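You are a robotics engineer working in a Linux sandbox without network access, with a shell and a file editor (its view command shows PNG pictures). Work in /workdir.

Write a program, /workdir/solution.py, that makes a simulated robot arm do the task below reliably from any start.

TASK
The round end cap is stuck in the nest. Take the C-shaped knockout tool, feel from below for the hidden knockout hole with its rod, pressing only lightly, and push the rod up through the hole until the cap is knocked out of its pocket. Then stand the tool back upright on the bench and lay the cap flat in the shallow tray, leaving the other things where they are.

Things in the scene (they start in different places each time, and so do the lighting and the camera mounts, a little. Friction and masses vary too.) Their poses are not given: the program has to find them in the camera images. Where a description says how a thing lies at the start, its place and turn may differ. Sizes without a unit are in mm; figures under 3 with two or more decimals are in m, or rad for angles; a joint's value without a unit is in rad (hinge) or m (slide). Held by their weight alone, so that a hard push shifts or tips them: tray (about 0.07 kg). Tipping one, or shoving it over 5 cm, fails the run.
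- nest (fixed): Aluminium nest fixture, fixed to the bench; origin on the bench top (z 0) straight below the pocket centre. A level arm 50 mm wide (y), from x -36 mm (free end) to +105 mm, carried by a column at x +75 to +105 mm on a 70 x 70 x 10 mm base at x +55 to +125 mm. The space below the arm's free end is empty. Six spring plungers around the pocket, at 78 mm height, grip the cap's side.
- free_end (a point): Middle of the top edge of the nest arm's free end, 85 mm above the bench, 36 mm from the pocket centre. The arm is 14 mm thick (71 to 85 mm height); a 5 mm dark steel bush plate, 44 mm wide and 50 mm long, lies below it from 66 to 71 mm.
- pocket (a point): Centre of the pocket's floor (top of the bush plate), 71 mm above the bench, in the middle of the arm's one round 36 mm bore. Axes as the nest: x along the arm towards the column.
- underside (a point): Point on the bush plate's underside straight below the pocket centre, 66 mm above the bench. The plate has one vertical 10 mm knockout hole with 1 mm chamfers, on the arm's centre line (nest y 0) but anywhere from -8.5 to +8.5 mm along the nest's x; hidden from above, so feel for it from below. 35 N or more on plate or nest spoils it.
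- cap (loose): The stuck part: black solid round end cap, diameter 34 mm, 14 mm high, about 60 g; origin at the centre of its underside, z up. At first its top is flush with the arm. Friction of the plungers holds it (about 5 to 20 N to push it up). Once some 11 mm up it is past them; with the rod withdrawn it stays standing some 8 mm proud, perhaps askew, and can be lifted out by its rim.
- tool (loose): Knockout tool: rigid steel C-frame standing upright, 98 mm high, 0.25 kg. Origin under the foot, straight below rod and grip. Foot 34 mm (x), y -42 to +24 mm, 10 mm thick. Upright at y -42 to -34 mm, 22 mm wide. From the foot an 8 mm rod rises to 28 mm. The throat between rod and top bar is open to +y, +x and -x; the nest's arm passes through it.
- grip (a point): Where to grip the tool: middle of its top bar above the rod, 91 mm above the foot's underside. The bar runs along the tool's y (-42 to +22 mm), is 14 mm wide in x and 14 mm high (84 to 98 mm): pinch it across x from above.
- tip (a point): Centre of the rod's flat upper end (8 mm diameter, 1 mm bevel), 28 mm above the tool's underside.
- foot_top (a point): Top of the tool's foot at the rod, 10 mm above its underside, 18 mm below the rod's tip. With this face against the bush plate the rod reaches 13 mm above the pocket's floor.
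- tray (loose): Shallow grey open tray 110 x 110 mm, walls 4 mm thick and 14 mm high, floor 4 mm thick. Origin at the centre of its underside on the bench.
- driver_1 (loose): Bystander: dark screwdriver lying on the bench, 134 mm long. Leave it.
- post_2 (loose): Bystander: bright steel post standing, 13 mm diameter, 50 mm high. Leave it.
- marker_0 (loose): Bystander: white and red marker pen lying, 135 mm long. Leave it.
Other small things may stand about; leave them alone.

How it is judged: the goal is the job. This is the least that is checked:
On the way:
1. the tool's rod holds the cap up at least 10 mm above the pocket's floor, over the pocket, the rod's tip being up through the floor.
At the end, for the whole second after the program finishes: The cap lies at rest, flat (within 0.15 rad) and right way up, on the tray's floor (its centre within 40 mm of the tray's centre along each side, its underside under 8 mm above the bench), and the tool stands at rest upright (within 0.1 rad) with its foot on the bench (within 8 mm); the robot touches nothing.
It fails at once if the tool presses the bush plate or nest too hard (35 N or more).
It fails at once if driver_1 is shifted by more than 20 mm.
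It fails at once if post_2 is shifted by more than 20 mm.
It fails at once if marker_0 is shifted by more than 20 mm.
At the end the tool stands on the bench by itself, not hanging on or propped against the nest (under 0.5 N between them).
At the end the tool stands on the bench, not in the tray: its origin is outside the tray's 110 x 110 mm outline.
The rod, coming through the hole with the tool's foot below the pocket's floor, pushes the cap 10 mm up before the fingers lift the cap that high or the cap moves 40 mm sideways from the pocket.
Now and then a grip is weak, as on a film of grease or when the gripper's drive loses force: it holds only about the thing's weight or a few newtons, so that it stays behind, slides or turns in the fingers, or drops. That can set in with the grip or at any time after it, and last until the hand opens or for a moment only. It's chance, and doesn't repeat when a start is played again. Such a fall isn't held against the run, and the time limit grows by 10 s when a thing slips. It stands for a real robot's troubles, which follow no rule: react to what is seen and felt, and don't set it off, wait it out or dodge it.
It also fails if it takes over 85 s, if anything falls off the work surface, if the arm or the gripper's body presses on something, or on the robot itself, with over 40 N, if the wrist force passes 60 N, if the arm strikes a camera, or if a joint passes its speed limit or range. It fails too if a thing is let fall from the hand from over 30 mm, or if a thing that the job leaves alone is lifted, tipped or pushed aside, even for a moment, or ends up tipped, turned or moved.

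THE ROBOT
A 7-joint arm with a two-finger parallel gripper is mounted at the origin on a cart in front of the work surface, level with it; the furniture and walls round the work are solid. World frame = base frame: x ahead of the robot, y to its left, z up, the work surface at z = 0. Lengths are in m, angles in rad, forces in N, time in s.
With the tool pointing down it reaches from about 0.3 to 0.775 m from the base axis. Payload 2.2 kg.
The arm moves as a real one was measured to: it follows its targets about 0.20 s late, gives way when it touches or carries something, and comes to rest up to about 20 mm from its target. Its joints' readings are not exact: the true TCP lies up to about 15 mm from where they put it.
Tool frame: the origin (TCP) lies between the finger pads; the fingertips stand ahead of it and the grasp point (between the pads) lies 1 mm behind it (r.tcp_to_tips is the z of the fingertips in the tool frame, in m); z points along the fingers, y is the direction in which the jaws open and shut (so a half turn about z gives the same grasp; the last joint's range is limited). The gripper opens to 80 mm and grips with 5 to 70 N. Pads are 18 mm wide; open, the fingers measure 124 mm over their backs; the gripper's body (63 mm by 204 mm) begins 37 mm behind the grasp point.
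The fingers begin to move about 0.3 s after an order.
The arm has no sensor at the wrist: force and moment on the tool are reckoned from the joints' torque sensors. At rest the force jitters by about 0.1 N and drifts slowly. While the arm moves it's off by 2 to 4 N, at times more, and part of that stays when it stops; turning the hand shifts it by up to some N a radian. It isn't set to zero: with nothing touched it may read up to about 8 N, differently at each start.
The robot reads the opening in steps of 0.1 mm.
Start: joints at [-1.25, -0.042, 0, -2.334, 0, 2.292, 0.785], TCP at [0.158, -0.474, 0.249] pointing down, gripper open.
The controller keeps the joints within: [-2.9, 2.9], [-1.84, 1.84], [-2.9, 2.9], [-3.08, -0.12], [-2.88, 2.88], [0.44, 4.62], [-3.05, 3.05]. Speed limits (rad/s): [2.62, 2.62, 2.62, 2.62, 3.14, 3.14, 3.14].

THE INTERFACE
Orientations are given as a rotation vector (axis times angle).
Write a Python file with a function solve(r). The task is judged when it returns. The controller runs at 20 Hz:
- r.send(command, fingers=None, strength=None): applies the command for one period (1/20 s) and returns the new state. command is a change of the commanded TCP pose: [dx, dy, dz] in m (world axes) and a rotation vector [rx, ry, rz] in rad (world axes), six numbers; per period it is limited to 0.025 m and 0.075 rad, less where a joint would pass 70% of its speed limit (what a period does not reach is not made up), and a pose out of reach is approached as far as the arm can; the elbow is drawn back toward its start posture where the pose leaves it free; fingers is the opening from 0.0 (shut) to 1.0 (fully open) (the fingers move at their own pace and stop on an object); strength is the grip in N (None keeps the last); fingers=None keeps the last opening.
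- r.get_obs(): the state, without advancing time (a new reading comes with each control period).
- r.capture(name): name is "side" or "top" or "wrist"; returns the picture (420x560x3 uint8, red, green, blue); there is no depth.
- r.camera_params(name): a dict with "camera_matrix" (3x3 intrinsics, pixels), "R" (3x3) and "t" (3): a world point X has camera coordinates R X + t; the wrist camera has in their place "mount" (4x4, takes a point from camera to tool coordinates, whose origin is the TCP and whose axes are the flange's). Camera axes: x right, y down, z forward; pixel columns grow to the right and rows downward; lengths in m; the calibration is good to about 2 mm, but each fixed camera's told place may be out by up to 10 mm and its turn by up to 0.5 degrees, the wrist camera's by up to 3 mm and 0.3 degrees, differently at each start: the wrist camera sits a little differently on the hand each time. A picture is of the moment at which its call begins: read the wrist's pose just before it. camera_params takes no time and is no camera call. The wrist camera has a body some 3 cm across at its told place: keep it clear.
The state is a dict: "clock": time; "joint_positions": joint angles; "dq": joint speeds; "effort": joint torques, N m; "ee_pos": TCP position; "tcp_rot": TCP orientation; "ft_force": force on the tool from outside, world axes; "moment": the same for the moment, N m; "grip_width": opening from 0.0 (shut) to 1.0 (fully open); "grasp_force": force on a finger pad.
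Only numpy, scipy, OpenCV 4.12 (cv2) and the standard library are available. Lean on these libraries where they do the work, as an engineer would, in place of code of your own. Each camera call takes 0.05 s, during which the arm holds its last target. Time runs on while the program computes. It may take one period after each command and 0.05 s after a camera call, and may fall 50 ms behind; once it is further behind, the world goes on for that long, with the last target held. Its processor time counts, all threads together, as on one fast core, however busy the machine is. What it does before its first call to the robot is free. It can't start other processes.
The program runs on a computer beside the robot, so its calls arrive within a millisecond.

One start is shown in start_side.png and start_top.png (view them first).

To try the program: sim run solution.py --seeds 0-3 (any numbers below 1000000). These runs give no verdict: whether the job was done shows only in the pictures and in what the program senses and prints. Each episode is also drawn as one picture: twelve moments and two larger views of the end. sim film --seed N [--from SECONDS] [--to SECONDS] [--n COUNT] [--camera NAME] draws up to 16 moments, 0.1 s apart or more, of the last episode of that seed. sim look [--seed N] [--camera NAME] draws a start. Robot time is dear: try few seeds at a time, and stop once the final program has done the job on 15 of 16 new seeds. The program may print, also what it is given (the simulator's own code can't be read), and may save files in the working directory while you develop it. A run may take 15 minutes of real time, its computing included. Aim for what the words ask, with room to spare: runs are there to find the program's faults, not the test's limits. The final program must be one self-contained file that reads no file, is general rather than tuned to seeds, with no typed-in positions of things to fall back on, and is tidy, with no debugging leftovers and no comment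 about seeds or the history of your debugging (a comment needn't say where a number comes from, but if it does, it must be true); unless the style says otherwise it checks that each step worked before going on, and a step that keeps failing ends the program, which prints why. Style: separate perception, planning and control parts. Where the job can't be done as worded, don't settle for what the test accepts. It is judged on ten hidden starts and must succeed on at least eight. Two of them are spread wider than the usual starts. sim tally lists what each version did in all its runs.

View /workdir/start_side.png

View /workdir/start_top.png

```bash
cd /workdir; ls -la; sim --help; sim run --help; sim look --help; sim film --help; nproc; python3 -c "import cv2, scipy, numpy; print(cv2.__version__, scipy.__version__, numpy.__version__)"; python3 -c "import matplotlib"
```

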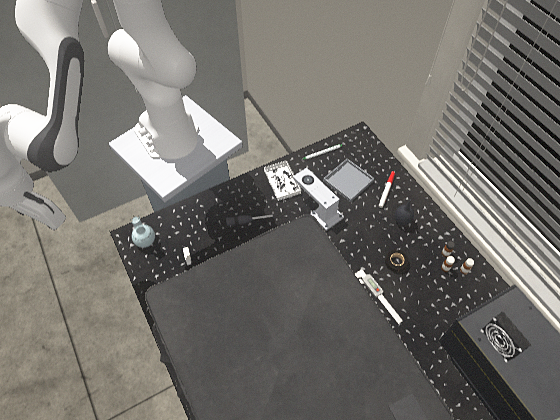

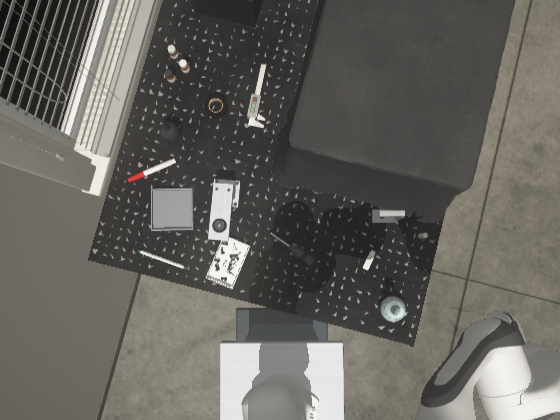

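```text
total 756
drwxr-xr-x  3 agent agent   4096 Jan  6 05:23 .
drwxr-xr-x 23 root  root    4096 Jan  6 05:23 ..
drwxr-xr-x  2 agent agent   4096 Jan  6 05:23 pics
-rw-r--r--  1 agent agent 447415 Jan  1  1970 start_side.png
-rw-r--r--  1 agent agent 307577 Jan  1  1970 start_top.png
usage: sim [-h] {run,look,film,tally} ...

positional arguments:
  {run,look,film,tally}

options:
  -h, --help            show this help message and exit
usage: sim run [-h] [--seeds SEEDS] [--film] program

positional arguments:
  program

options:
  -h, --help     show this help message and exit
  --seeds SEEDS
  --film
usage: sim look [-h] [--seed SEED] [--camera CAMERA]

options:
  -h, --help       show this help message and exit
  --seed SEED
  --camera CAMERA
usage: sim film [-h] [--seed SEED] [--from START] [--to STOP] [--n N]
                [--camera CAMERA]

options:
  -h, --help       show this help message and exit
  --seed SEED
  --from START
  --to STOP
  --n N
  --camera CAMERA
4
4.12.0 1.16.1 2.3.5
Traceback (most recent call last):
  File "<string>", line 1, in <module>
    import matplotlib
ModuleNotFoundError: No module named 'matplotlib'
```

```bash
cd /workdir; for s in 0 1 2 3 4 5; do sim look --seed $s; done; sim look --seed 0 --camera wrist; ls pics; sim tally
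```

```text
picture: /workdir/pics/look_1.png
picture: /workdir/pics/look_2.png
picture: /workdir/pics/look_3.png
picture: /workdir/pics/look_4.png
picture: /workdir/pics/look_5.png
picture: /workdir/pics/look_6.png
picture: /workdir/pics/look_7.png
look_1.png
look_2.png
look_3.png
look_4.png
look_5.png
look_6.png
look_7.png
no runs yet
```

```bash
cd /workdir; python3 -c "
import cv2,numpy as np
im=[cv2.imread(f'pics/look_{i}.png') for i in range(1,8)]
print([i.shape for i in im])
"
```

View /workdir/pics/look_1.png

View /workdir/pics/look_2.png

```text
[(420, 560, 3), (420, 560, 3), (420, 560, 3), (420, 560, 3), (420, 560, 3), (420, 560, 3), (420, 560, 3)]
```

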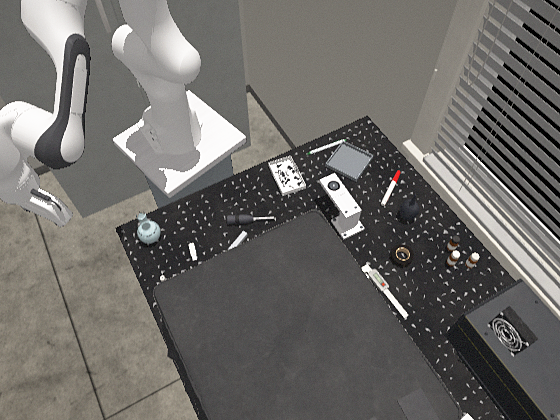

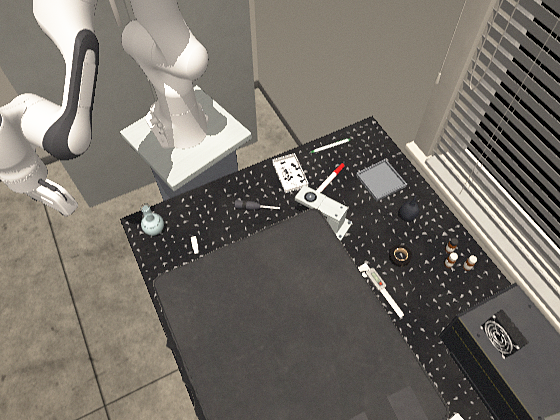

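```bash
cd /workdir; rm pics/*; for s in 0 1 2 3 4 5 6 7 8 9 10 11; do f=$(sim look --seed $s --camera top | cut -d' ' -f2); cp $f top_$s.png; done; mkdir -p d; mv top_*.png d/; python3 -c "
import cv2,numpy as np
im=[cv2.resize(cv2.imread(f'd/top_{i}.png')[110:360,80:460],None,fx=1.6,fy=1.6,interpolation=cv2.INTER_CUBIC) for i in range(12)]
cv2.imwrite('d/m.png',np.vstack([np.hstack(im[i*3:i*3+3]) for i in range(4)]))
"
cat > p0.py <<'E'
import numpy as np, cv2
def solve(r):
    print(r.get_obs(), r.tcp_to_tips, [a for a in dir(r) if a[0]!='_'])
    for n in ('top','side','wrist'):
        print(n, r.camera_params(n))
    cv2.imwrite('d/w0.png', r.capture('wrist')[...,::-1])
E
sim run p0.py --seeds 0
```

View /workdir/d/m.png

```text
seed 0: ran (1.35 s)
  peaks (forces smoothed over 0.04 s; joint_speed as a share of its limit): {'wrist_N': 0.07, 'joint_speed': 0.0}
  printed:
    {'clock': 0.0, 'joint_positions': array([-1.25011583e+00, -3.49538507e-02,  1.29747193e-04, -2.33594643e+00,
           -3.31221241e-08,  2.29200181e+00,  7.85429267e-01]), 'dq': array([-0.00245684, -0.00089174, -0.00216467, -0.00039   ,  0.00101215,
            0.00403919,  0.00049111]), 'effort': array([ -1.89317796, -31.32637374,  -1.90588903,  25.1750572 ,
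             0.2530684 ,   3.77911957,   0.20097215]), 'ee_pos': array([ 0.15723522, -0.47318975,  0.24503944]), 'tcp_rot': array([-2.54341906,  1.83507289,  0.01143817]), 'ft_force': array([ 2.52181543,  3.42741479, -5.65036765]), 'moment': array([ 0.53849956, -0.15080173,  0.14766484]), 'grasp_force': 0.0, 'grip_width': 0.9997018633540373} 0.008 ['IKError', 'camera_params', 'capture', 'get_obs', 'send', 'tcp_to_tips']
    top {'camera_matrix': array([[533.43265225,   0.        , 275.4919362 ],
           [  0.        , 533.43265225, 209.19685493],
           [  0.        ,   0.        ,   1.        ]]), 'R': array([[-1.59311933e-04, -9.99999237e-01,  1.22487326e-03],
           [-9.97795760e-01,  7.76785525e-05, -6.63597456e-02],
           [ 6.63595998e-02, -1.23274524e-03, -9.97795011e-01]]), 't': array([0.02871315, 0.4897954 , 1.36578095])}
    side {'camera_matrix': array([[481.5594748 ,   0.        , 277.51314236],
           [  0.        , 481.5594748 , 210.00993901],
           [  0.        ,   0.        ,   1.        ]]), 'R': array([[ 0.69552086,  0.71841143, -0.01165098],
           [ 0.59949915, -0.58918296, -0.54172336],
           [-0.39604482,  0.36979515, -0.84047609]]), 't': array([-0.31892616, -0.22852966,  1.55758765])}
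    wrist {'camera_matrix': array([[415.84038586,   0.        , 281.07512142],
           [  0.        , 415.84038586, 206.08941554],
           [  0.        ,   0.        ,   1.        ]]), 'mount': array([[ 1.30265188e-03, -9.32582776e-01, -3.60953833e-01,
             7.80571447e-02],
           [ 9.99998660e-01,  1.57271596e-03, -4.54456140e-04,
             1.15722113e-02],
           [ 9.91495824e-04, -3.60952757e-01,  9.32583575e-01,
            -8.43250874e-02],
           [ 0.00000000e+00,  0.00000000e+00,  0.00000000e+00,
             1.00000000e+00]])}
1 run
```

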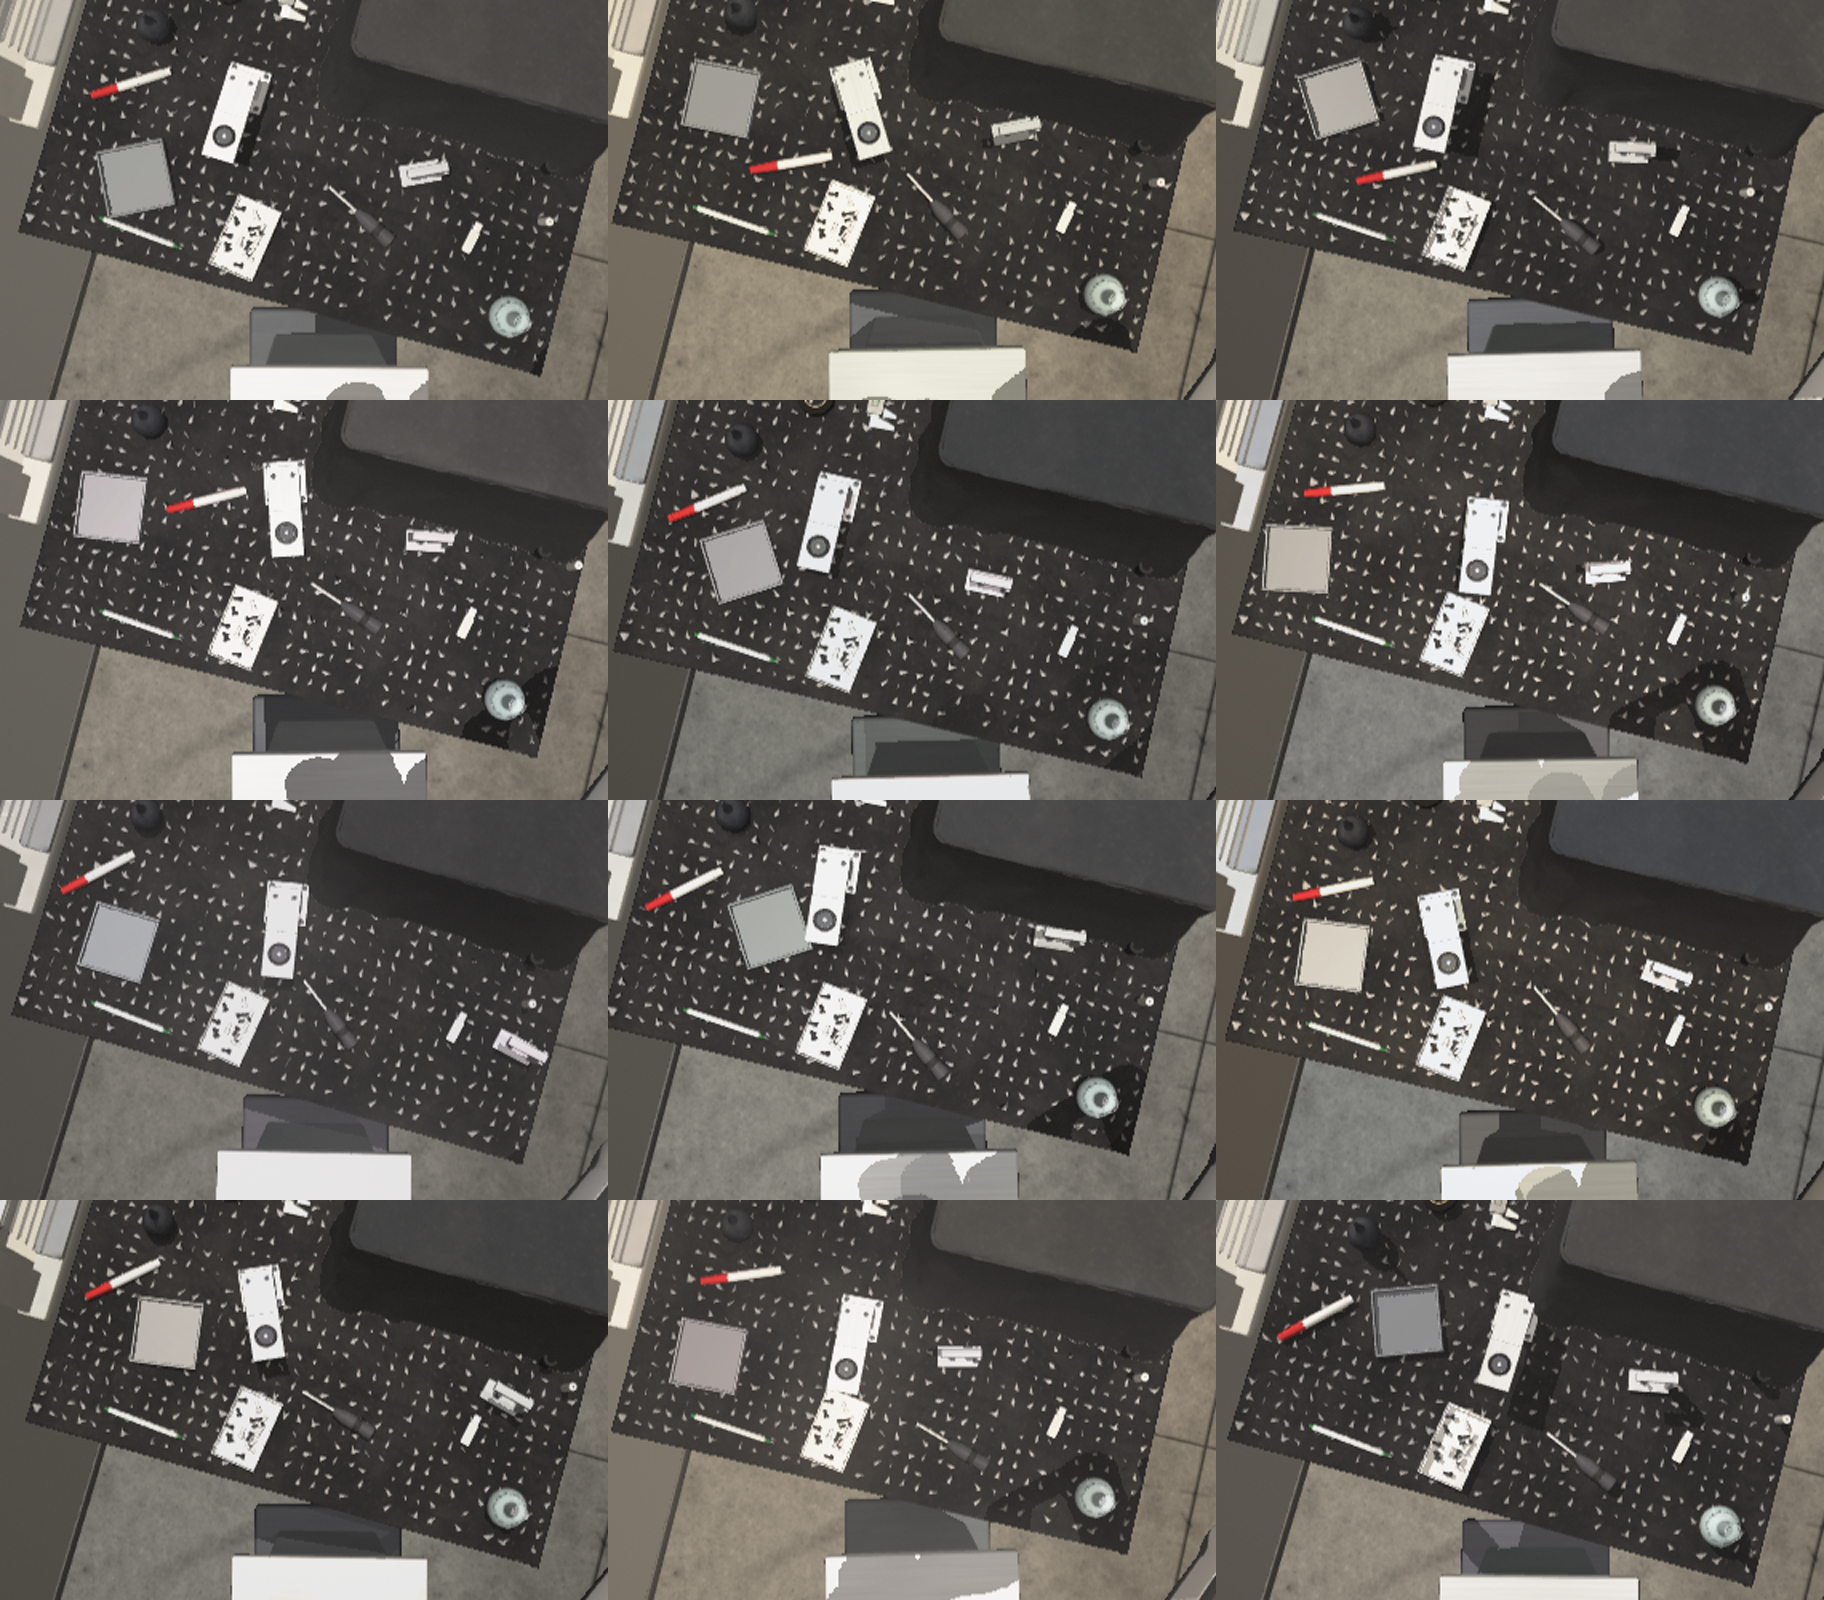

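```bash
cd /workdir; cat > p0.py <<'E'
import numpy as np, cv2, pickle, glob
def solve(r):
    d={n:(r.capture(n), r.camera_params(n)) for n in ('top','side')}
    k=int(d['top'][1]['camera_matrix'][0,0]*1e6)%100000
    pickle.dump(d,open(f'd/fix_{k}.pkl','wb')); print(k)
E
time sim run p0.py --seeds 0-23 | grep -v -e peaks -e printed | paste - - ; ls pics | head
```

```text
seed 0: ran (1.4 s)	    32652
seed 1: ran (1.4 s)	    32652
seed 2: ran (1.4 s)	    32652
seed 3: ran (1.4 s)	    32652
seed 4: ran (1.4 s)	    32652
seed 5: ran (1.4 s)	    32652
seed 6: ran (1.4 s)	    32652
seed 7: ran (1.4 s)	    32652
seed 8: ran (1.4 s)	    32652
seed 9: ran (1.4 s)	    32652
seed 10: ran (1.4 s)	    32652
seed 11: ran (1.4 s)	    32652
seed 12: ran (1.4 s)	    32652
seed 13: ran (1.4 s)	    32652
seed 14: ran (1.4 s)	    32652
seed 15: ran (1.4 s)	    32652
seed 16: ran (1.4 s)	    32652
seed 17: ran (1.4 s)	    32652
seed 18: ran (1.4 s)	    32652
seed 19: ran (1.4 s)	    32652
seed 20: ran (1.4 s)	    32652
seed 21: ran (1.4 s)	    32652
seed 22: ran (1.4 s)	    32652
seed 23: ran (1.4 s)	    32652
24 run	
look_10.png
look_11.png
look_12.png
look_13.png
look_14.png
look_15.png
look_16.png
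look_17.png
look_18.png
look_19.png

real	0m18.853s
user	0m0.021s
sys	0m0.012s
```

```bash
cd /workdir; rm d/fix_*; sed -i "s/k=int.*/k=int(abs(d['top'][1]['t'][0])*1e9)%1000000/" p0.py; sim run p0.py --seeds 0-19 | grep -v -e peaks -e printed | paste - - | awk '/seed/{gsub(":","",$2); system("mv d/fix_"$NF".pkl d/fx"$2".pkl")}'; ls d pics; cat > v0.py <<'E'
import pickle,cv2,numpy as np
def ortho(img,c,z,x0=0.15,x1=0.85,y0=-0.5,y1=0.55,res=0.001):
    X,Y=np.meshgrid(np.arange(x1,x0,-res),np.arange(y1,y0,-res),indexing='ij')
    P=np.stack([X,Y,np.full_like(X,z)],-1)@c['R'].T+c['t']
    p=P@c['camera_matrix'].T
    return cv2.remap(img,(p[...,0]/p[...,2]).astype('f4'),(p[...,1]/p[...,2]).astype('f4'),cv2.INTER_CUBIC)
if __name__=='__main__':
  d=pickle.load(open('d/fx7.pkl','rb'))
  o=[]
  for z in (0,0.2):
    row=[]
    for n in ('top','side'):
        im=ortho(*d[n],z); im=(255*(im/255.)**0.6).astype('u1')
        for x in np.arange(.2,.85,.1): cv2.line(im,(0,int((.85-x)*1000)),(20,int((.85-x)*1000)),(255,0,0)); cv2.putText(im,'%.1f'%x,(22,int((.85-x)*1000)),0,.5,(255,0,0))
        for y in np.arange(-.4,.55,.1): cv2.putText(im,'|%.1f'%y,(int((.55-y)*1000),690),0,.5,(255,0,0))
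        row.append(im)
    o.append(np.hstack(row))
  cv2.imwrite('d/m.png',np.vstack(o)[...,::-1])
  for n in d: print(-d[n][1]['R'].T@d[n][1]['t'])
E
python3 v0.py
```

View /workdir/d/m.png

```text
d:
fx0.pkl
fx1.pkl
fx10.pkl
fx11.pkl
fx12.pkl
fx13.pkl
fx14.pkl
fx15.pkl
fx16.pkl
fx17.pkl
fx18.pkl
fx19.pkl
fx2.pkl
fx3.pkl
fx4.pkl
fx5.pkl
fx6.pkl
fx7.pkl
fx8.pkl
fx9.pkl
m.png
top_0.png
top_1.png
top_10.png
top_11.png
top_2.png
top_3.png
top_4.png
top_5.png
top_6.png
top_7.png
top_8.png
top_9.png
w0.png

pics:
look_10.png
look_11.png
look_12.png
look_13.png
look_14.png
look_15.png
look_16.png
look_17.png
look_18.png
look_19.png
look_8.png
look_9.png
[0.39323114 0.02798971 1.38533405]
[ 0.97651823 -0.49830156  1.17829739]
```

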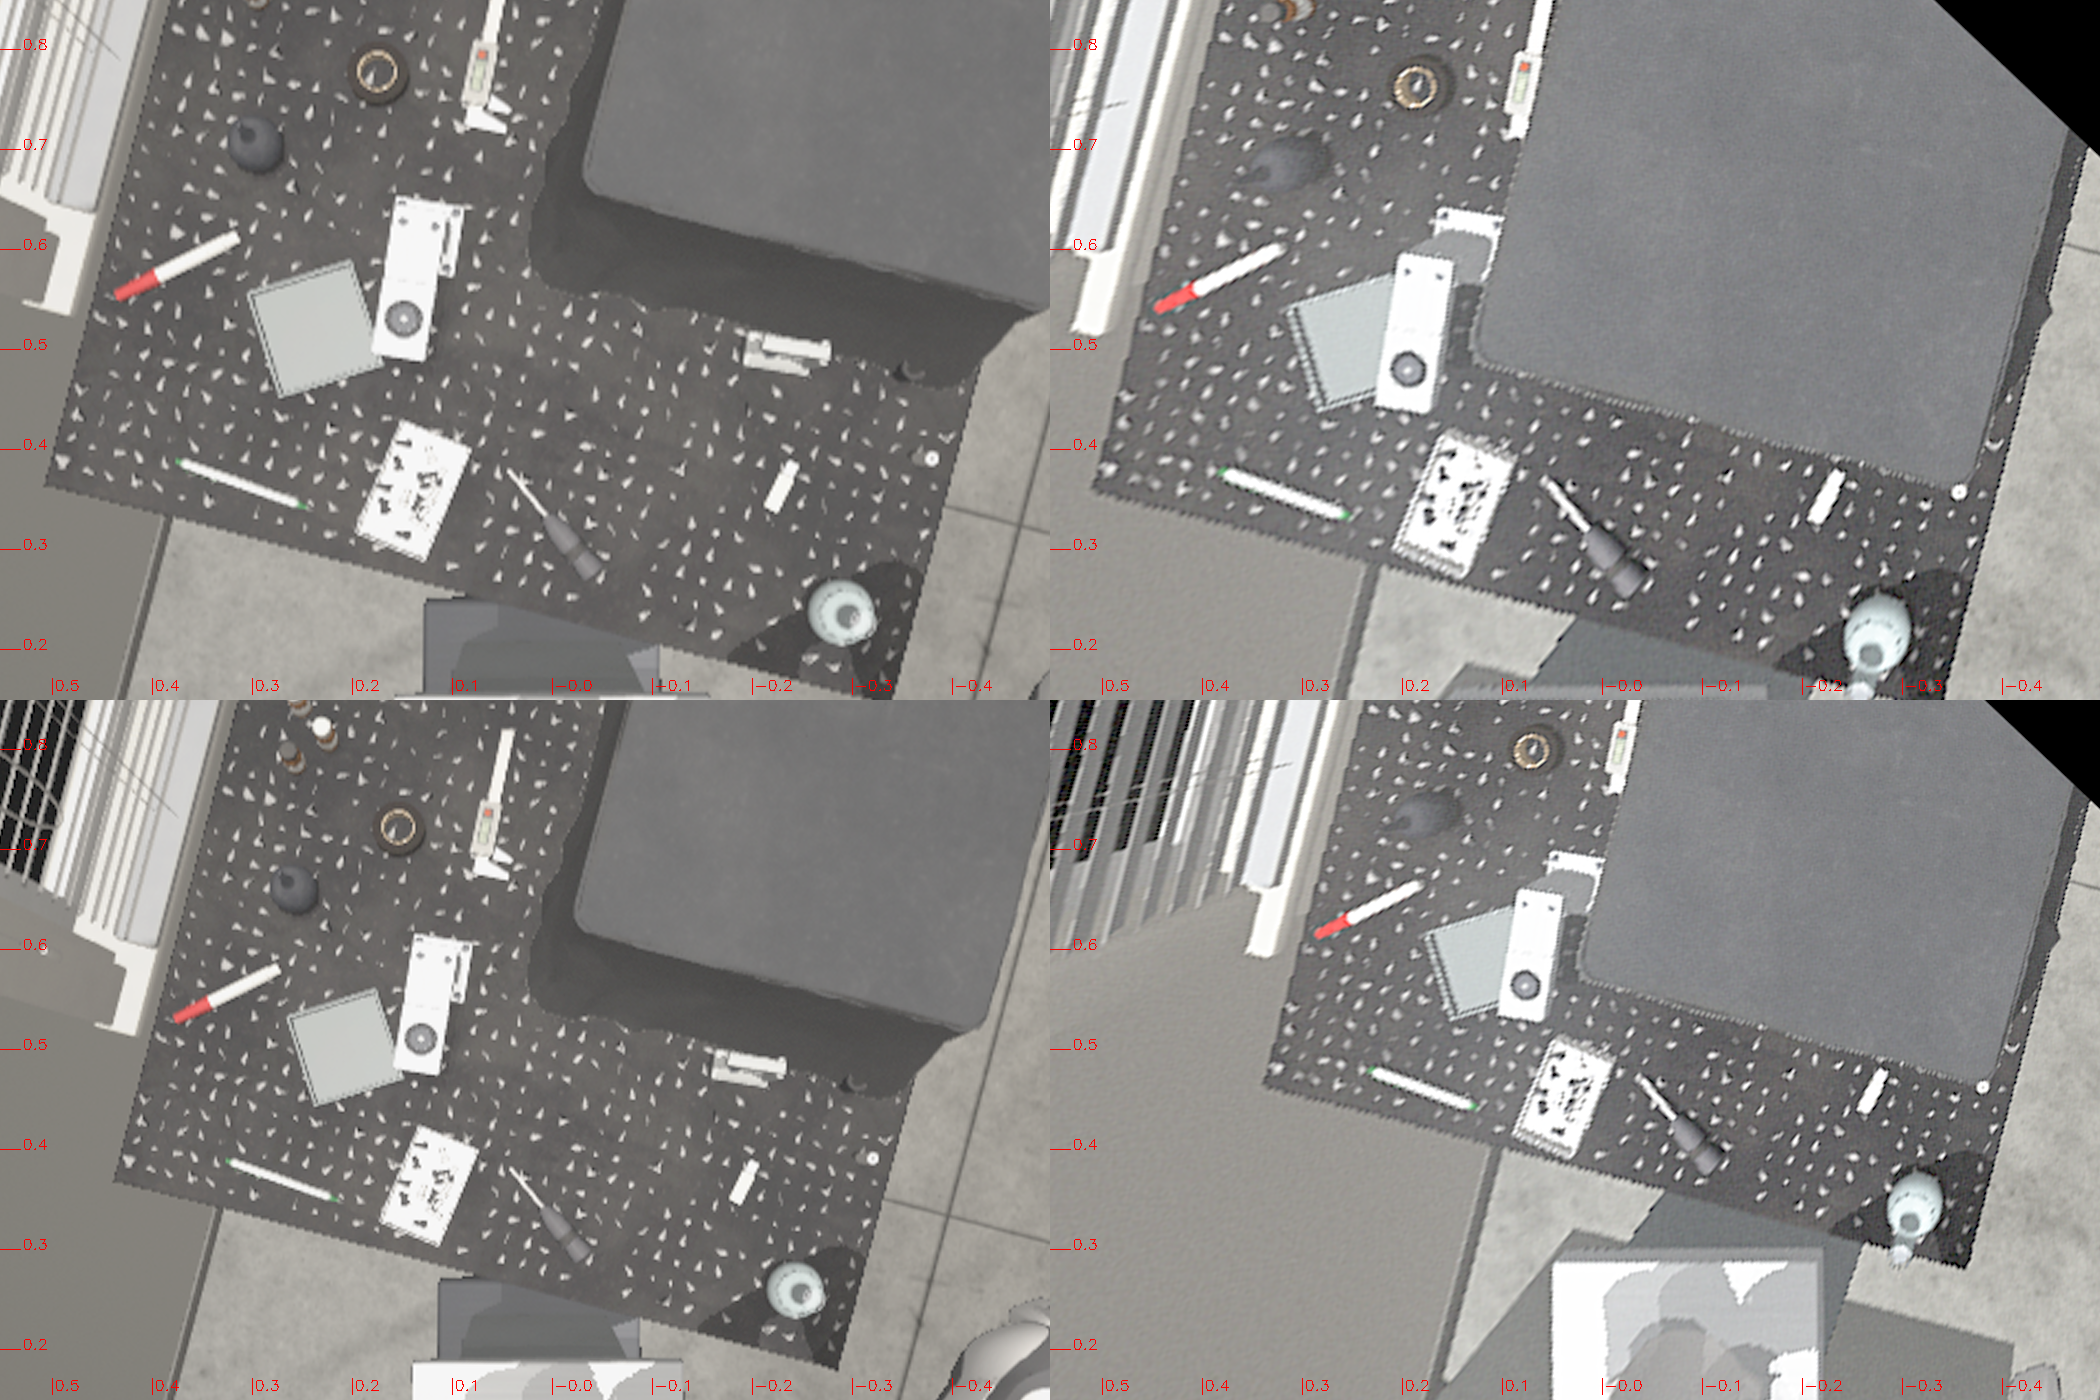

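```bash
cd /workdir; cat > ex.py <<'E'
import numpy as np, cv2, pickle
from scipy.spatial.transform import Rotation as Ro
def down(yaw,tilt=0): return (Ro.from_euler('z',yaw)*Ro.from_euler('x',np.pi)*Ro.from_euler('y',tilt))
class A:
    def __init__(s,r):
        s.r=r; s.o=r.get_obs(); s.p=s.o['ee_pos'].copy(); s.R=Ro.from_rotvec(s.o['tcp_rot']); s.log=[]; s.shots=[]
    def step(s,p,R,**k):
        s.o=s.r.send(np.r_[p-s.p,(R*s.R.inv()).as_rotvec()],**k); s.p=p.copy(); s.R=R
        s.log.append(dict(s.o,cp=p.copy(),cr=R.as_rotvec()))
    def go(s,p,R=None,T=2,hold=0.5,fmax=None):
        R=s.R if R is None else R; p0,R0=s.p.copy(),s.R; w=(R*R0.inv()).as_rotvec(); n=int(T*20); f0=s.o['ft_force']
        for i in range(1,n+1):
            u=i/n; u=u*u*(3-2*u) if fmax is None else u
            s.step(p0+(np.array(p)-p0)*u,Ro.from_rotvec(w*u)*R0)
            if fmax and np.linalg.norm(s.o['ft_force']-f0)>fmax: print('contact',s.o['ee_pos'],s.o['ft_force']-f0); break
        for i in range(int(hold*20)): s.step(s.p,s.R)
    def shot(s):
        o=s.r.get_obs(); s.shots.append((s.r.capture('wrist'),o))
        print('shot',o['clock'],np.round(o['ee_pos'],4),np.round((o['ee_pos']-s.p)*1e3,1),np.round((Ro.from_rotvec(o['tcp_rot'])*s.R.inv()).as_rotvec(),3),o['joint_positions'].round(2),o['ft_force'].round(1))
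    def save(s,n): pickle.dump((s.log,s.shots,s.r.camera_params('wrist')),open(n,'wb'))
E
cat ex.py > p1.py; cat >> p1.py <<'E'
def solve(r):
    a=A(r)
    a.go([0.33,-0.25,0.30],down(0),T=2); a.shot()
    a.go([0.36,-0.2,0.30],down(np.pi/2),T=2); a.shot()
    a.go([0.36,-0.2,0.20],down(np.pi/2),T=1); a.shot()
    a.go([0.36,-0.2,0.20],down(2.6),T=1.5); a.shot()
    a.go([0.42,0.0,0.20],down(2.9),T=1.5); a.shot()
    a.go([0.48,0.16,0.20],down(np.pi),T=1.5); a.shot()
    a.go([0.49,0.16,0.13],down(np.pi),T=1); a.shot()
    for ax in range(3):
        for sg in (1,-1):
            d=np.zeros(3); d[ax]=0.015*sg
            a.go(a.p+d,T=2,hold=.5,fmax=100)
    a.go([0.48,0.16,0.15],down(np.pi/2),T=2); a.shot()
    a.go([0.44,0.26,0.2],down(np.pi/2),T=1); a.shot()
    a.save('d/e1.pkl')
E
sim run p1.py --seeds 0; python3 -c "
import pickle,cv2,numpy as np
l,s,c=pickle.load(open('d/e1.pkl','rb'))
im=[x[0] for x in s]
cv2.imwrite('d/m.png',np.vstack([np.hstack(im[i*3:i*3+3]) for i in range(3)])[...,::-1])
np.set_printoptions(suppress=True,linewidth=200)
t0=s[6][1]['clock']
for o in l:
  if t0-1.5<o['clock']<t0+15 and round(o['clock']*20)%3==0: print(round(o['clock'],2),(o['cp']*1e3).round(1),(o['ee_pos']*1e3).round(2),(Ro:=__import__('scipy.spatial.transform').spatial.transform.Rotation) and ((Ro.from_rotvec(o['tcp_rot'])*Ro.from_rotvec(o['cr']).inv()).as_rotvec()*1e3).round(0),o['ft_force'].round(1))
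"
```

View /workdir/d/m.png

```text
seed 0: ran (34.75 s)
  peaks (forces smoothed over 0.04 s; joint_speed as a share of its limit): {'wrist_N': 0.82, 'joint_speed': 0.36}
  printed:
    shot 2.5 [ 0.3336 -0.2549  0.2965] [ 3.6 -4.9 -3.5] [-0.006  0.006 -0.013] [-0.79 -0.35  0.14 -2.52  0.05  2.17  0.11] [-8.1 -0.1 -7.5]
    shot 5.05 [ 0.365  -0.2016  0.296 ] [ 5.  -1.6 -4. ] [ 0.016  0.004 -0.019] [-0.47 -0.35 -0.04 -2.53 -0.    2.16 -1.27] [ -5.  -12.6  -6.7]
    shot 6.6 [ 0.3586 -0.1983  0.2002] [-1.4  1.7  0.2] [ 0.019  0.022 -0.013] [-0.47 -0.19 -0.04 -2.65 -0.    2.43 -1.28] [ -3.5 -12.1  -6.5]
    shot 8.65 [ 0.3584 -0.1986  0.1999] [-1.6  1.4 -0.1] [ 0.019  0.023 -0.02 ] [-0.42 -0.19 -0.09 -2.65 -0.02  2.43 -2.29] [  4.1 -12.8  -5.8]
    shot 10.7 [ 0.413  -0.0042  0.2001] [-7.  -4.2  0.1] [-0.008  0.026  0.014] [-0.15 -0.18  0.15 -2.64  0.03  2.43 -2.16] [  7.  -10.8  -6.3]
    shot 12.75 [0.4761 0.1574 0.1984] [-3.9 -2.6 -1.6] [0.014 0.01  0.004] [ 0.12  0.05  0.19 -2.37  0.01  2.42 -2.05] [ 7.9 -8.5 -6.4]
    shot 14.3 [0.4838 0.1562 0.1302] [-6.2 -3.8  0.2] [0.005 0.032 0.006] [ 0.2   0.22  0.11 -2.35 -0.02  2.54 -2.04] [ 6.8 -8.2 -6.2]
    shot 31.85 [0.4849 0.1571 0.1444] [ 4.9 -2.9 -5.6] [-0.005  0.009  0.017] [ 0.42  0.19 -0.1  -2.36  0.03  2.54 -0.51] [ -3.7 -12.2  -6.1]
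    shot 33.4 [0.4399 0.2585 0.1939] [-0.1 -1.5 -6.1] [0.019 0.007 0.007] [ 0.52  0.08  0.01 -2.35  0.03  2.43 -0.29] [ -3.6 -11.7  -5.7]
seed 0 drawn, picture: /workdir/pics/film_46_0.png
1 run
12.9 [480.3 160.  198. ] [476.13 157.29 198.39] [13. 10.  4.] [ 8.4 -8.2 -6.4]
13.05 [481.6 160.  189.1] [475.9  157.28 197.61] [13. 11.  4.] [ 8.7 -8.6 -6.1]
13.2 [483.5 160.  175.4] [474.74 156.5  192.52] [ 9. 20.  5.] [ 8.1 -8.9 -5.7]
13.35 [485.7 160.  159.8] [475.27 155.76 181.96] [ 7. 26.  5.] [ 6.7 -9.3 -5.7]
13.5 [487.8 160.  145.1] [477.02 155.41 166.84] [ 7. 28.  5.] [ 7.1 -8.1 -6. ]
13.65 [489.4 160.  134.3] [478.56 155.16 150.82] [ 6. 30.  5.] [  7.6 -10.3  -7.9]
13.8 [490. 160. 130.] [480.26 155.21 137.88] [ 6. 32.  5.] [ 8.6 -8.9 -6.8]
13.95 [490. 160. 130.] [481.74 155.51 130.72] [ 7. 34.  5.] [ 6.2 -8.2 -6.5]
14.1 [490. 160. 130.] [482.9  155.86 129.56] [ 6. 34.  5.] [ 6.7 -8.  -6.1]
14.25 [490. 160. 130.] [483.72 156.16 130.14] [ 5. 32.  5.] [ 6.8 -8.1 -6. ]
14.4 [490.4 160.  130. ] [483.91 156.15 130.22] [ 4. 31.  6.] [ 6.9 -8.5 -6.4]
14.55 [491.5 160.  130. ] [484.12 156.09 130.31] [ 4. 31.  6.] [ 6.4 -8.6 -6.3]
14.7 [492.6 160.  130. ] [484.89 155.89 130.76] [ 3. 29.  5.] [ 7.  -8.7 -6.8]
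14.85 [493.8 160.  130. ] [485.95 155.77 131.25] [ 3. 27.  5.] [ 7.1 -9.  -6.9]
15.0 [494.9 160.  130. ] [487.05 155.73 131.32] [ 2. 26.  4.] [ 7.  -8.8 -7.1]
15.15 [496. 160. 130.] [488.22 155.72 131.21] [ 2. 25.  4.] [ 6.3 -9.1 -6.7]
15.3 [497.1 160.  130. ] [489.44 155.72 131.09] [ 1. 24.  4.] [ 7.2 -9.6 -6.5]
15.45 [498.2 160.  130. ] [490.68 155.76 131.01] [ 1. 23.  3.] [ 7.  -9.3 -6.8]
15.6 [499.4 160.  130. ] [491.94 155.75 130.96] [ 1. 22.  3.] [  7.  -10.2  -6.8]
15.75 [500.5 160.  130. ] [493.15 155.77 130.88] [ 0. 21.  2.] [ 8.2 -9.4 -7.1]
15.9 [501.6 160.  130. ] [494.36 155.79 130.8 ] [ 0. 20.  2.] [ 7.4 -8.8 -7.2]
16.05 [502.8 160.  130. ] [495.61 155.81 130.76] [-0. 19.  1.] [ 7.2 -8.5 -7. ]
16.2 [503.9 160.  130. ] [496.85 155.84 130.71] [-0. 18.  1.] [ 7.5 -8.7 -7.1]
16.35 [505. 160. 130.] [498.07 155.86 130.62] [-0. 17.  0.] [ 6.6 -8.7 -6.3]
16.5 [505. 160. 130.] [499.25 155.89 130.56] [-1. 16. -0.] [ 7.5 -8.4 -7. ]
16.65 [505. 160. 130.] [499.78 155.89 130.38] [-1. 16. -0.] [ 7.4 -8.3 -6.9]
16.8 [505. 160. 130.] [499.9  155.9  130.29] [-1. 16. -0.] [ 7.4 -8.3 -7. ]
16.95 [504.2 160.  130. ] [499.92 155.91 130.3 ] [-2. 15. -0.] [ 7.5 -8.5 -7.1]
17.1 [503.1 160.  130. ] [499.89 155.99 130.28] [-2. 15.  0.] [ 7.6 -8.2 -6.9]
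17.25 [502. 160. 130.] [499.81 156.22 130.26] [-3. 15.  1.] [ 7.  -8.4 -7.1]
17.4 [500.9 160.  130. ] [499.72 156.52 130.26] [-3. 15.  2.] [ 7.3 -9.  -7. ]
17.55 [499.8 160.  130. ] [499.62 156.78 130.24] [-3. 15.  2.] [ 7.5 -9.5 -7.6]
17.7 [498.6 160.  130. ] [499.55 157.03 130.24] [-4. 15.  3.] [ 7.2 -9.4 -7.8]
17.85 [497.5 160.  130. ] [499.45 157.3  130.23] [-4. 15.  4.] [ 6.9 -8.9 -8.1]
18.0 [496.4 160.  130. ] [499.06 157.45 129.97] [-4. 16.  4.] [ 7.5 -9.  -7.1]
18.15 [495.2 160.  130. ] [498.24 157.48 129.39] [-5. 17.  5.] [ 8.2 -9.  -7.1]
18.3 [494.1 160.  130. ] [497.33 157.52 128.76] [-6. 19.  5.] [ 8.5 -9.5 -7.3]
18.45 [493. 160. 130.] [496.47 157.53 128.16] [-7. 20.  6.] [  7.9 -10.   -6.8]
18.6 [491.9 160.  130. ] [495.62 157.54 127.55] [-7. 22.  7.] [ 8.1 -9.9 -6.4]
18.75 [490.8 160.  130. ] [494.71 157.57 126.92] [-8. 23.  7.] [ 7.7 -9.5 -7.1]
18.9 [490. 160. 130.] [493.85 157.59 126.32] [-9. 25.  8.] [ 8.5 -9.8 -7.2]
19.05 [490. 160. 130.] [493.15 157.59 125.83] [-9. 26.  8.] [  9.1 -10.2  -7.1]
19.2 [490. 160. 130.] [493.03 157.58 125.75] [-10.  26.   9.] [  8.9 -10.   -7. ]
19.35 [490. 160. 130.] [493.03 157.51 125.73] [-10.  26.   9.] [ 8.7 -9.8 -7.1]
19.5 [490.  161.1 130. ] [493.01 157.54 125.71] [-10.  26.   9.] [ 8.7 -9.9 -7.1]
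19.65 [490.  162.2 130. ] [492.83 158.12 125.72] [-10.  26.  10.] [ 8.9 -9.3 -6.5]
19.8 [490.  163.4 130. ] [492.51 159.15 125.74] [-10.  26.  12.] [ 8.9 -9.1 -6.4]
19.95 [490.  164.5 130. ] [492.18 160.12 125.71] [-10.  26.  14.] [ 8.3 -9.4 -6.3]
20.1 [490.  165.6 130. ] [491.89 161.05 125.74] [-10.  26.  16.] [ 8.4 -8.7 -6.2]
20.25 [490.  166.8 130. ] [491.59 161.98 125.72] [-10.  26.  17.] [ 8.5 -8.8 -6.6]
20.4 [490.  167.9 130. ] [491.25 162.98 125.71] [-10.  26.  17.] [ 8.4 -9.5 -6.4]
20.55 [490. 169. 130.] [490.91 164.01 125.73] [-10.  26.  17.] [ 9.2 -9.6 -7. ]
20.7 [490.  170.1 130. ] [490.57 165.01 125.71] [-10.  26.  17.] [ 9.3 -9.2 -7.1]
20.85 [490.  171.2 130. ] [490.22 166.02 125.72] [-11.  26.  17.] [ 8.9 -9.4 -6.3]
21.0 [490.  172.4 130. ] [489.89 167.01 125.72] [-11.  26.  17.] [ 8.5 -9.2 -6.6]
21.15 [490.  173.5 130. ] [489.55 168.   125.72] [-11.  26.  17.] [ 8.6 -9.1 -6.6]
21.3 [490.  174.6 130. ] [489.2  169.   125.71] [-11.  26.  17.] [ 8.  -8.5 -6.4]
21.45 [490. 175. 130.] [488.87 170.01 125.72] [-11.  26.  17.] [ 8.3 -8.3 -6.2]
21.6 [490. 175. 130.] [488.66 170.57 125.72] [-11.  26.  17.] [ 8.6 -8.5 -6.6]
21.75 [490. 175. 130.] [488.68 170.54 125.72] [-11.  26.  17.] [ 8.4 -7.8 -7. ]
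21.9 [490.  174.6 130. ] [488.71 170.41 125.71] [-11.  26.  17.] [ 8.4 -8.2 -6.7]
22.05 [490.  173.5 130. ] [488.8  170.17 125.71] [-11.  26.  16.] [ 8.2 -8.1 -6.3]
22.2 [490.  172.4 130. ] [489.07 169.43 125.73] [-12.  25.  15.] [ 8.3 -8.1 -6.8]
22.35 [490.  171.2 130. ] [489.36 168.52 125.69] [-12.  25.  13.] [ 8.2 -7.7 -6.8]
22.5 [490.  170.1 130. ] [489.64 167.67 125.68] [-13.  25.  12.] [ 8.4 -7.7 -6.8]
22.65 [490. 169. 130.] [489.93 166.89 125.7 ] [-13.  25.  10.] [ 8.2 -8.3 -6.9]
22.8 [490.  167.9 130. ] [490.19 166.07 125.69] [-13.  25.   9.] [ 8.6 -7.7 -7.2]
22.95 [490.  166.7 130. ] [490.46 165.28 125.67] [-14.  25.   7.] [ 8.4 -7.9 -6.8]
23.1 [490.  165.6 130. ] [490.72 164.5  125.67] [-14.  25.   6.] [ 8.3 -8.7 -6.5]
23.25 [490.  164.5 130. ] [491.   163.69 125.68] [-14.  25.   4.] [ 7.9 -8.4 -6.7]
23.4 [490.  163.4 130. ] [491.23 162.94 125.66] [-15.  25.   3.] [ 7.9 -8.4 -6.8]
23.55 [490.  162.2 130. ] [491.5  162.14 125.67] [-15.  25.   1.] [ 8.  -8.4 -6.4]
23.7 [490.  161.1 130. ] [491.74 161.39 125.66] [-15.  24.  -0.] [ 7.6 -9.2 -6.2]
23.85 [490. 160. 130.] [491.98 160.62 125.65] [-16.  24.  -1.] [ 7.8 -9.1 -7. ]
24.0 [490. 160. 130.] [492.23 159.88 125.66] [-16.  24.  -3.] [ 7.4 -9.2 -7.5]
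24.15 [490. 160. 130.] [492.31 159.66 125.67] [-16.  24.  -3.] [ 8.1 -9.2 -7.5]
24.3 [490. 160. 130.] [492.33 159.65 125.68] [-16.  24.  -3.] [ 8.1 -9.3 -7.7]
24.45 [490.  160.  130.8] [492.32 159.63 125.65] [-16.  24.  -3.] [ 8.1 -9.2 -7.8]
24.6 [490.  160.  131.9] [492.31 159.69 125.68] [-16.  24.  -3.] [ 8.1 -9.1 -7.6]
24.75 [490. 160. 133.] [492.41 159.69 125.93] [-16.  24.  -3.] [ 7.3 -9.  -7.7]
24.9 [490.  160.  134.1] [492.77 159.81 126.84] [-15.  22.  -3.] [ 7.3 -9.2 -7.6]
25.05 [490.  160.  135.2] [493.18 159.97 127.99] [-15.  20.  -3.] [ 7.8 -9.5 -7.7]
25.2 [490.  160.  136.4] [493.58 160.07 129.06] [-14.  18.  -3.] [ 7.5 -9.  -8. ]
25.35 [490.  160.  137.5] [493.99 160.21 130.12] [-13.  16.  -3.] [ 7.3 -9.  -8. ]
25.5 [490.  160.  138.6] [494.35 160.3  131.1 ] [-13.  14.  -3.] [ 7.7 -8.9 -7.2]
25.65 [490.  160.  139.8] [494.73 160.43 132.15] [-12.  12.  -3.] [ 8.  -9.4 -6.9]
25.8 [490.  160.  140.9] [495.01 160.54 133.14] [-12.  11.  -3.] [ 7.4 -9.3 -6.3]
25.95 [490. 160. 142.] [495.24 160.58 134.13] [-11.   9.  -3.] [ 7.8 -9.4 -5.9]
26.1 [490.  160.  143.1] [495.39 160.62 135.18] [-11.   8.  -3.] [ 7.9 -9.4 -5.4]
26.25 [490.  160.  144.3] [495.37 160.62 136.29] [-11.   8.  -3.] [ 7.9 -9.6 -6.1]
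26.4 [490. 160. 145.] [495.35 160.59 137.43] [-11.   7.  -3.] [ 7.2 -9.8 -6.5]
26.55 [490. 160. 145.] [495.36 160.58 138.45] [-11.   7.  -3.] [  7.2 -10.2  -6.7]
26.7 [490. 160. 145.] [495.32 160.56 138.75] [-11.   7.  -3.] [  7.1 -10.1  -6.7]
26.85 [490. 160. 145.] [495.23 160.55 138.69] [-11.   7.  -3.] [  6.9 -10.3  -6.7]
27.0 [490.  160.  143.9] [495.16 160.53 138.63] [-11.   8.  -3.] [  6.9 -10.1  -6.6]
27.15 [490.  160.  142.8] [494.82 160.41 138.36] [-11.   8.  -3.] [  7.6 -10.3  -6.9]
27.3 [490.  160.  141.6] [494.27 160.22 137.91] [-12.   9.  -3.] [ 8.  -9.9 -7.3]
27.45 [490.  160.  140.5] [493.73 160.04 137.47] [-12.  11.  -3.] [ 8.1 -9.8 -6.8]
27.6 [490.  160.  139.4] [493.19 159.89 137.07] [-12.  12.  -3.] [ 7.9 -9.4 -6.5]
27.75 [490.  160.  138.2] [492.67 159.71 136.65] [-13.  13.  -3.] [ 7.7 -9.6 -6.7]
27.9 [490.  160.  137.1] [492.14 159.52 136.22] [-13.  14.  -3.] [ 7.3 -9.2 -6.6]
28.05 [490. 160. 136.] [491.62 159.36 135.81] [-13.  15.  -3.] [ 7.1 -9.3 -6.4]
28.2 [490.  160.  134.9] [491.1  159.2  135.41] [-14.  16.  -3.] [ 7.2 -9.2 -7. ]
28.35 [490.  160.  133.8] [490.59 159.05 135.01] [-14.  17.  -3.] [ 7.6 -9.3 -6.5]
28.5 [490.  160.  132.6] [490.05 158.88 134.58] [-14.  18.  -3.] [ 7.9 -9.4 -6.5]
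28.65 [490.  160.  131.5] [489.56 158.68 134.17] [-15.  19.  -3.] [ 8.8 -9.2 -6.5]
28.8 [490.  160.  130.4] [489.17 158.56 133.49] [-15.  20.  -3.] [ 8.5 -8.4 -6.5]
28.95 [490. 160. 130.] [488.79 158.48 132.48] [-16.  22.  -3.] [ 8.2 -8.8 -6.4]
29.1 [490. 160. 130.] [488.51 158.38 131.73] [-16.  24.  -3.] [ 7.8 -9.2 -6.4]
29.25 [490. 160. 130.] [488.46 158.35 131.6 ] [-16.  24.  -3.] [ 7.7 -8.9 -6.3]
```

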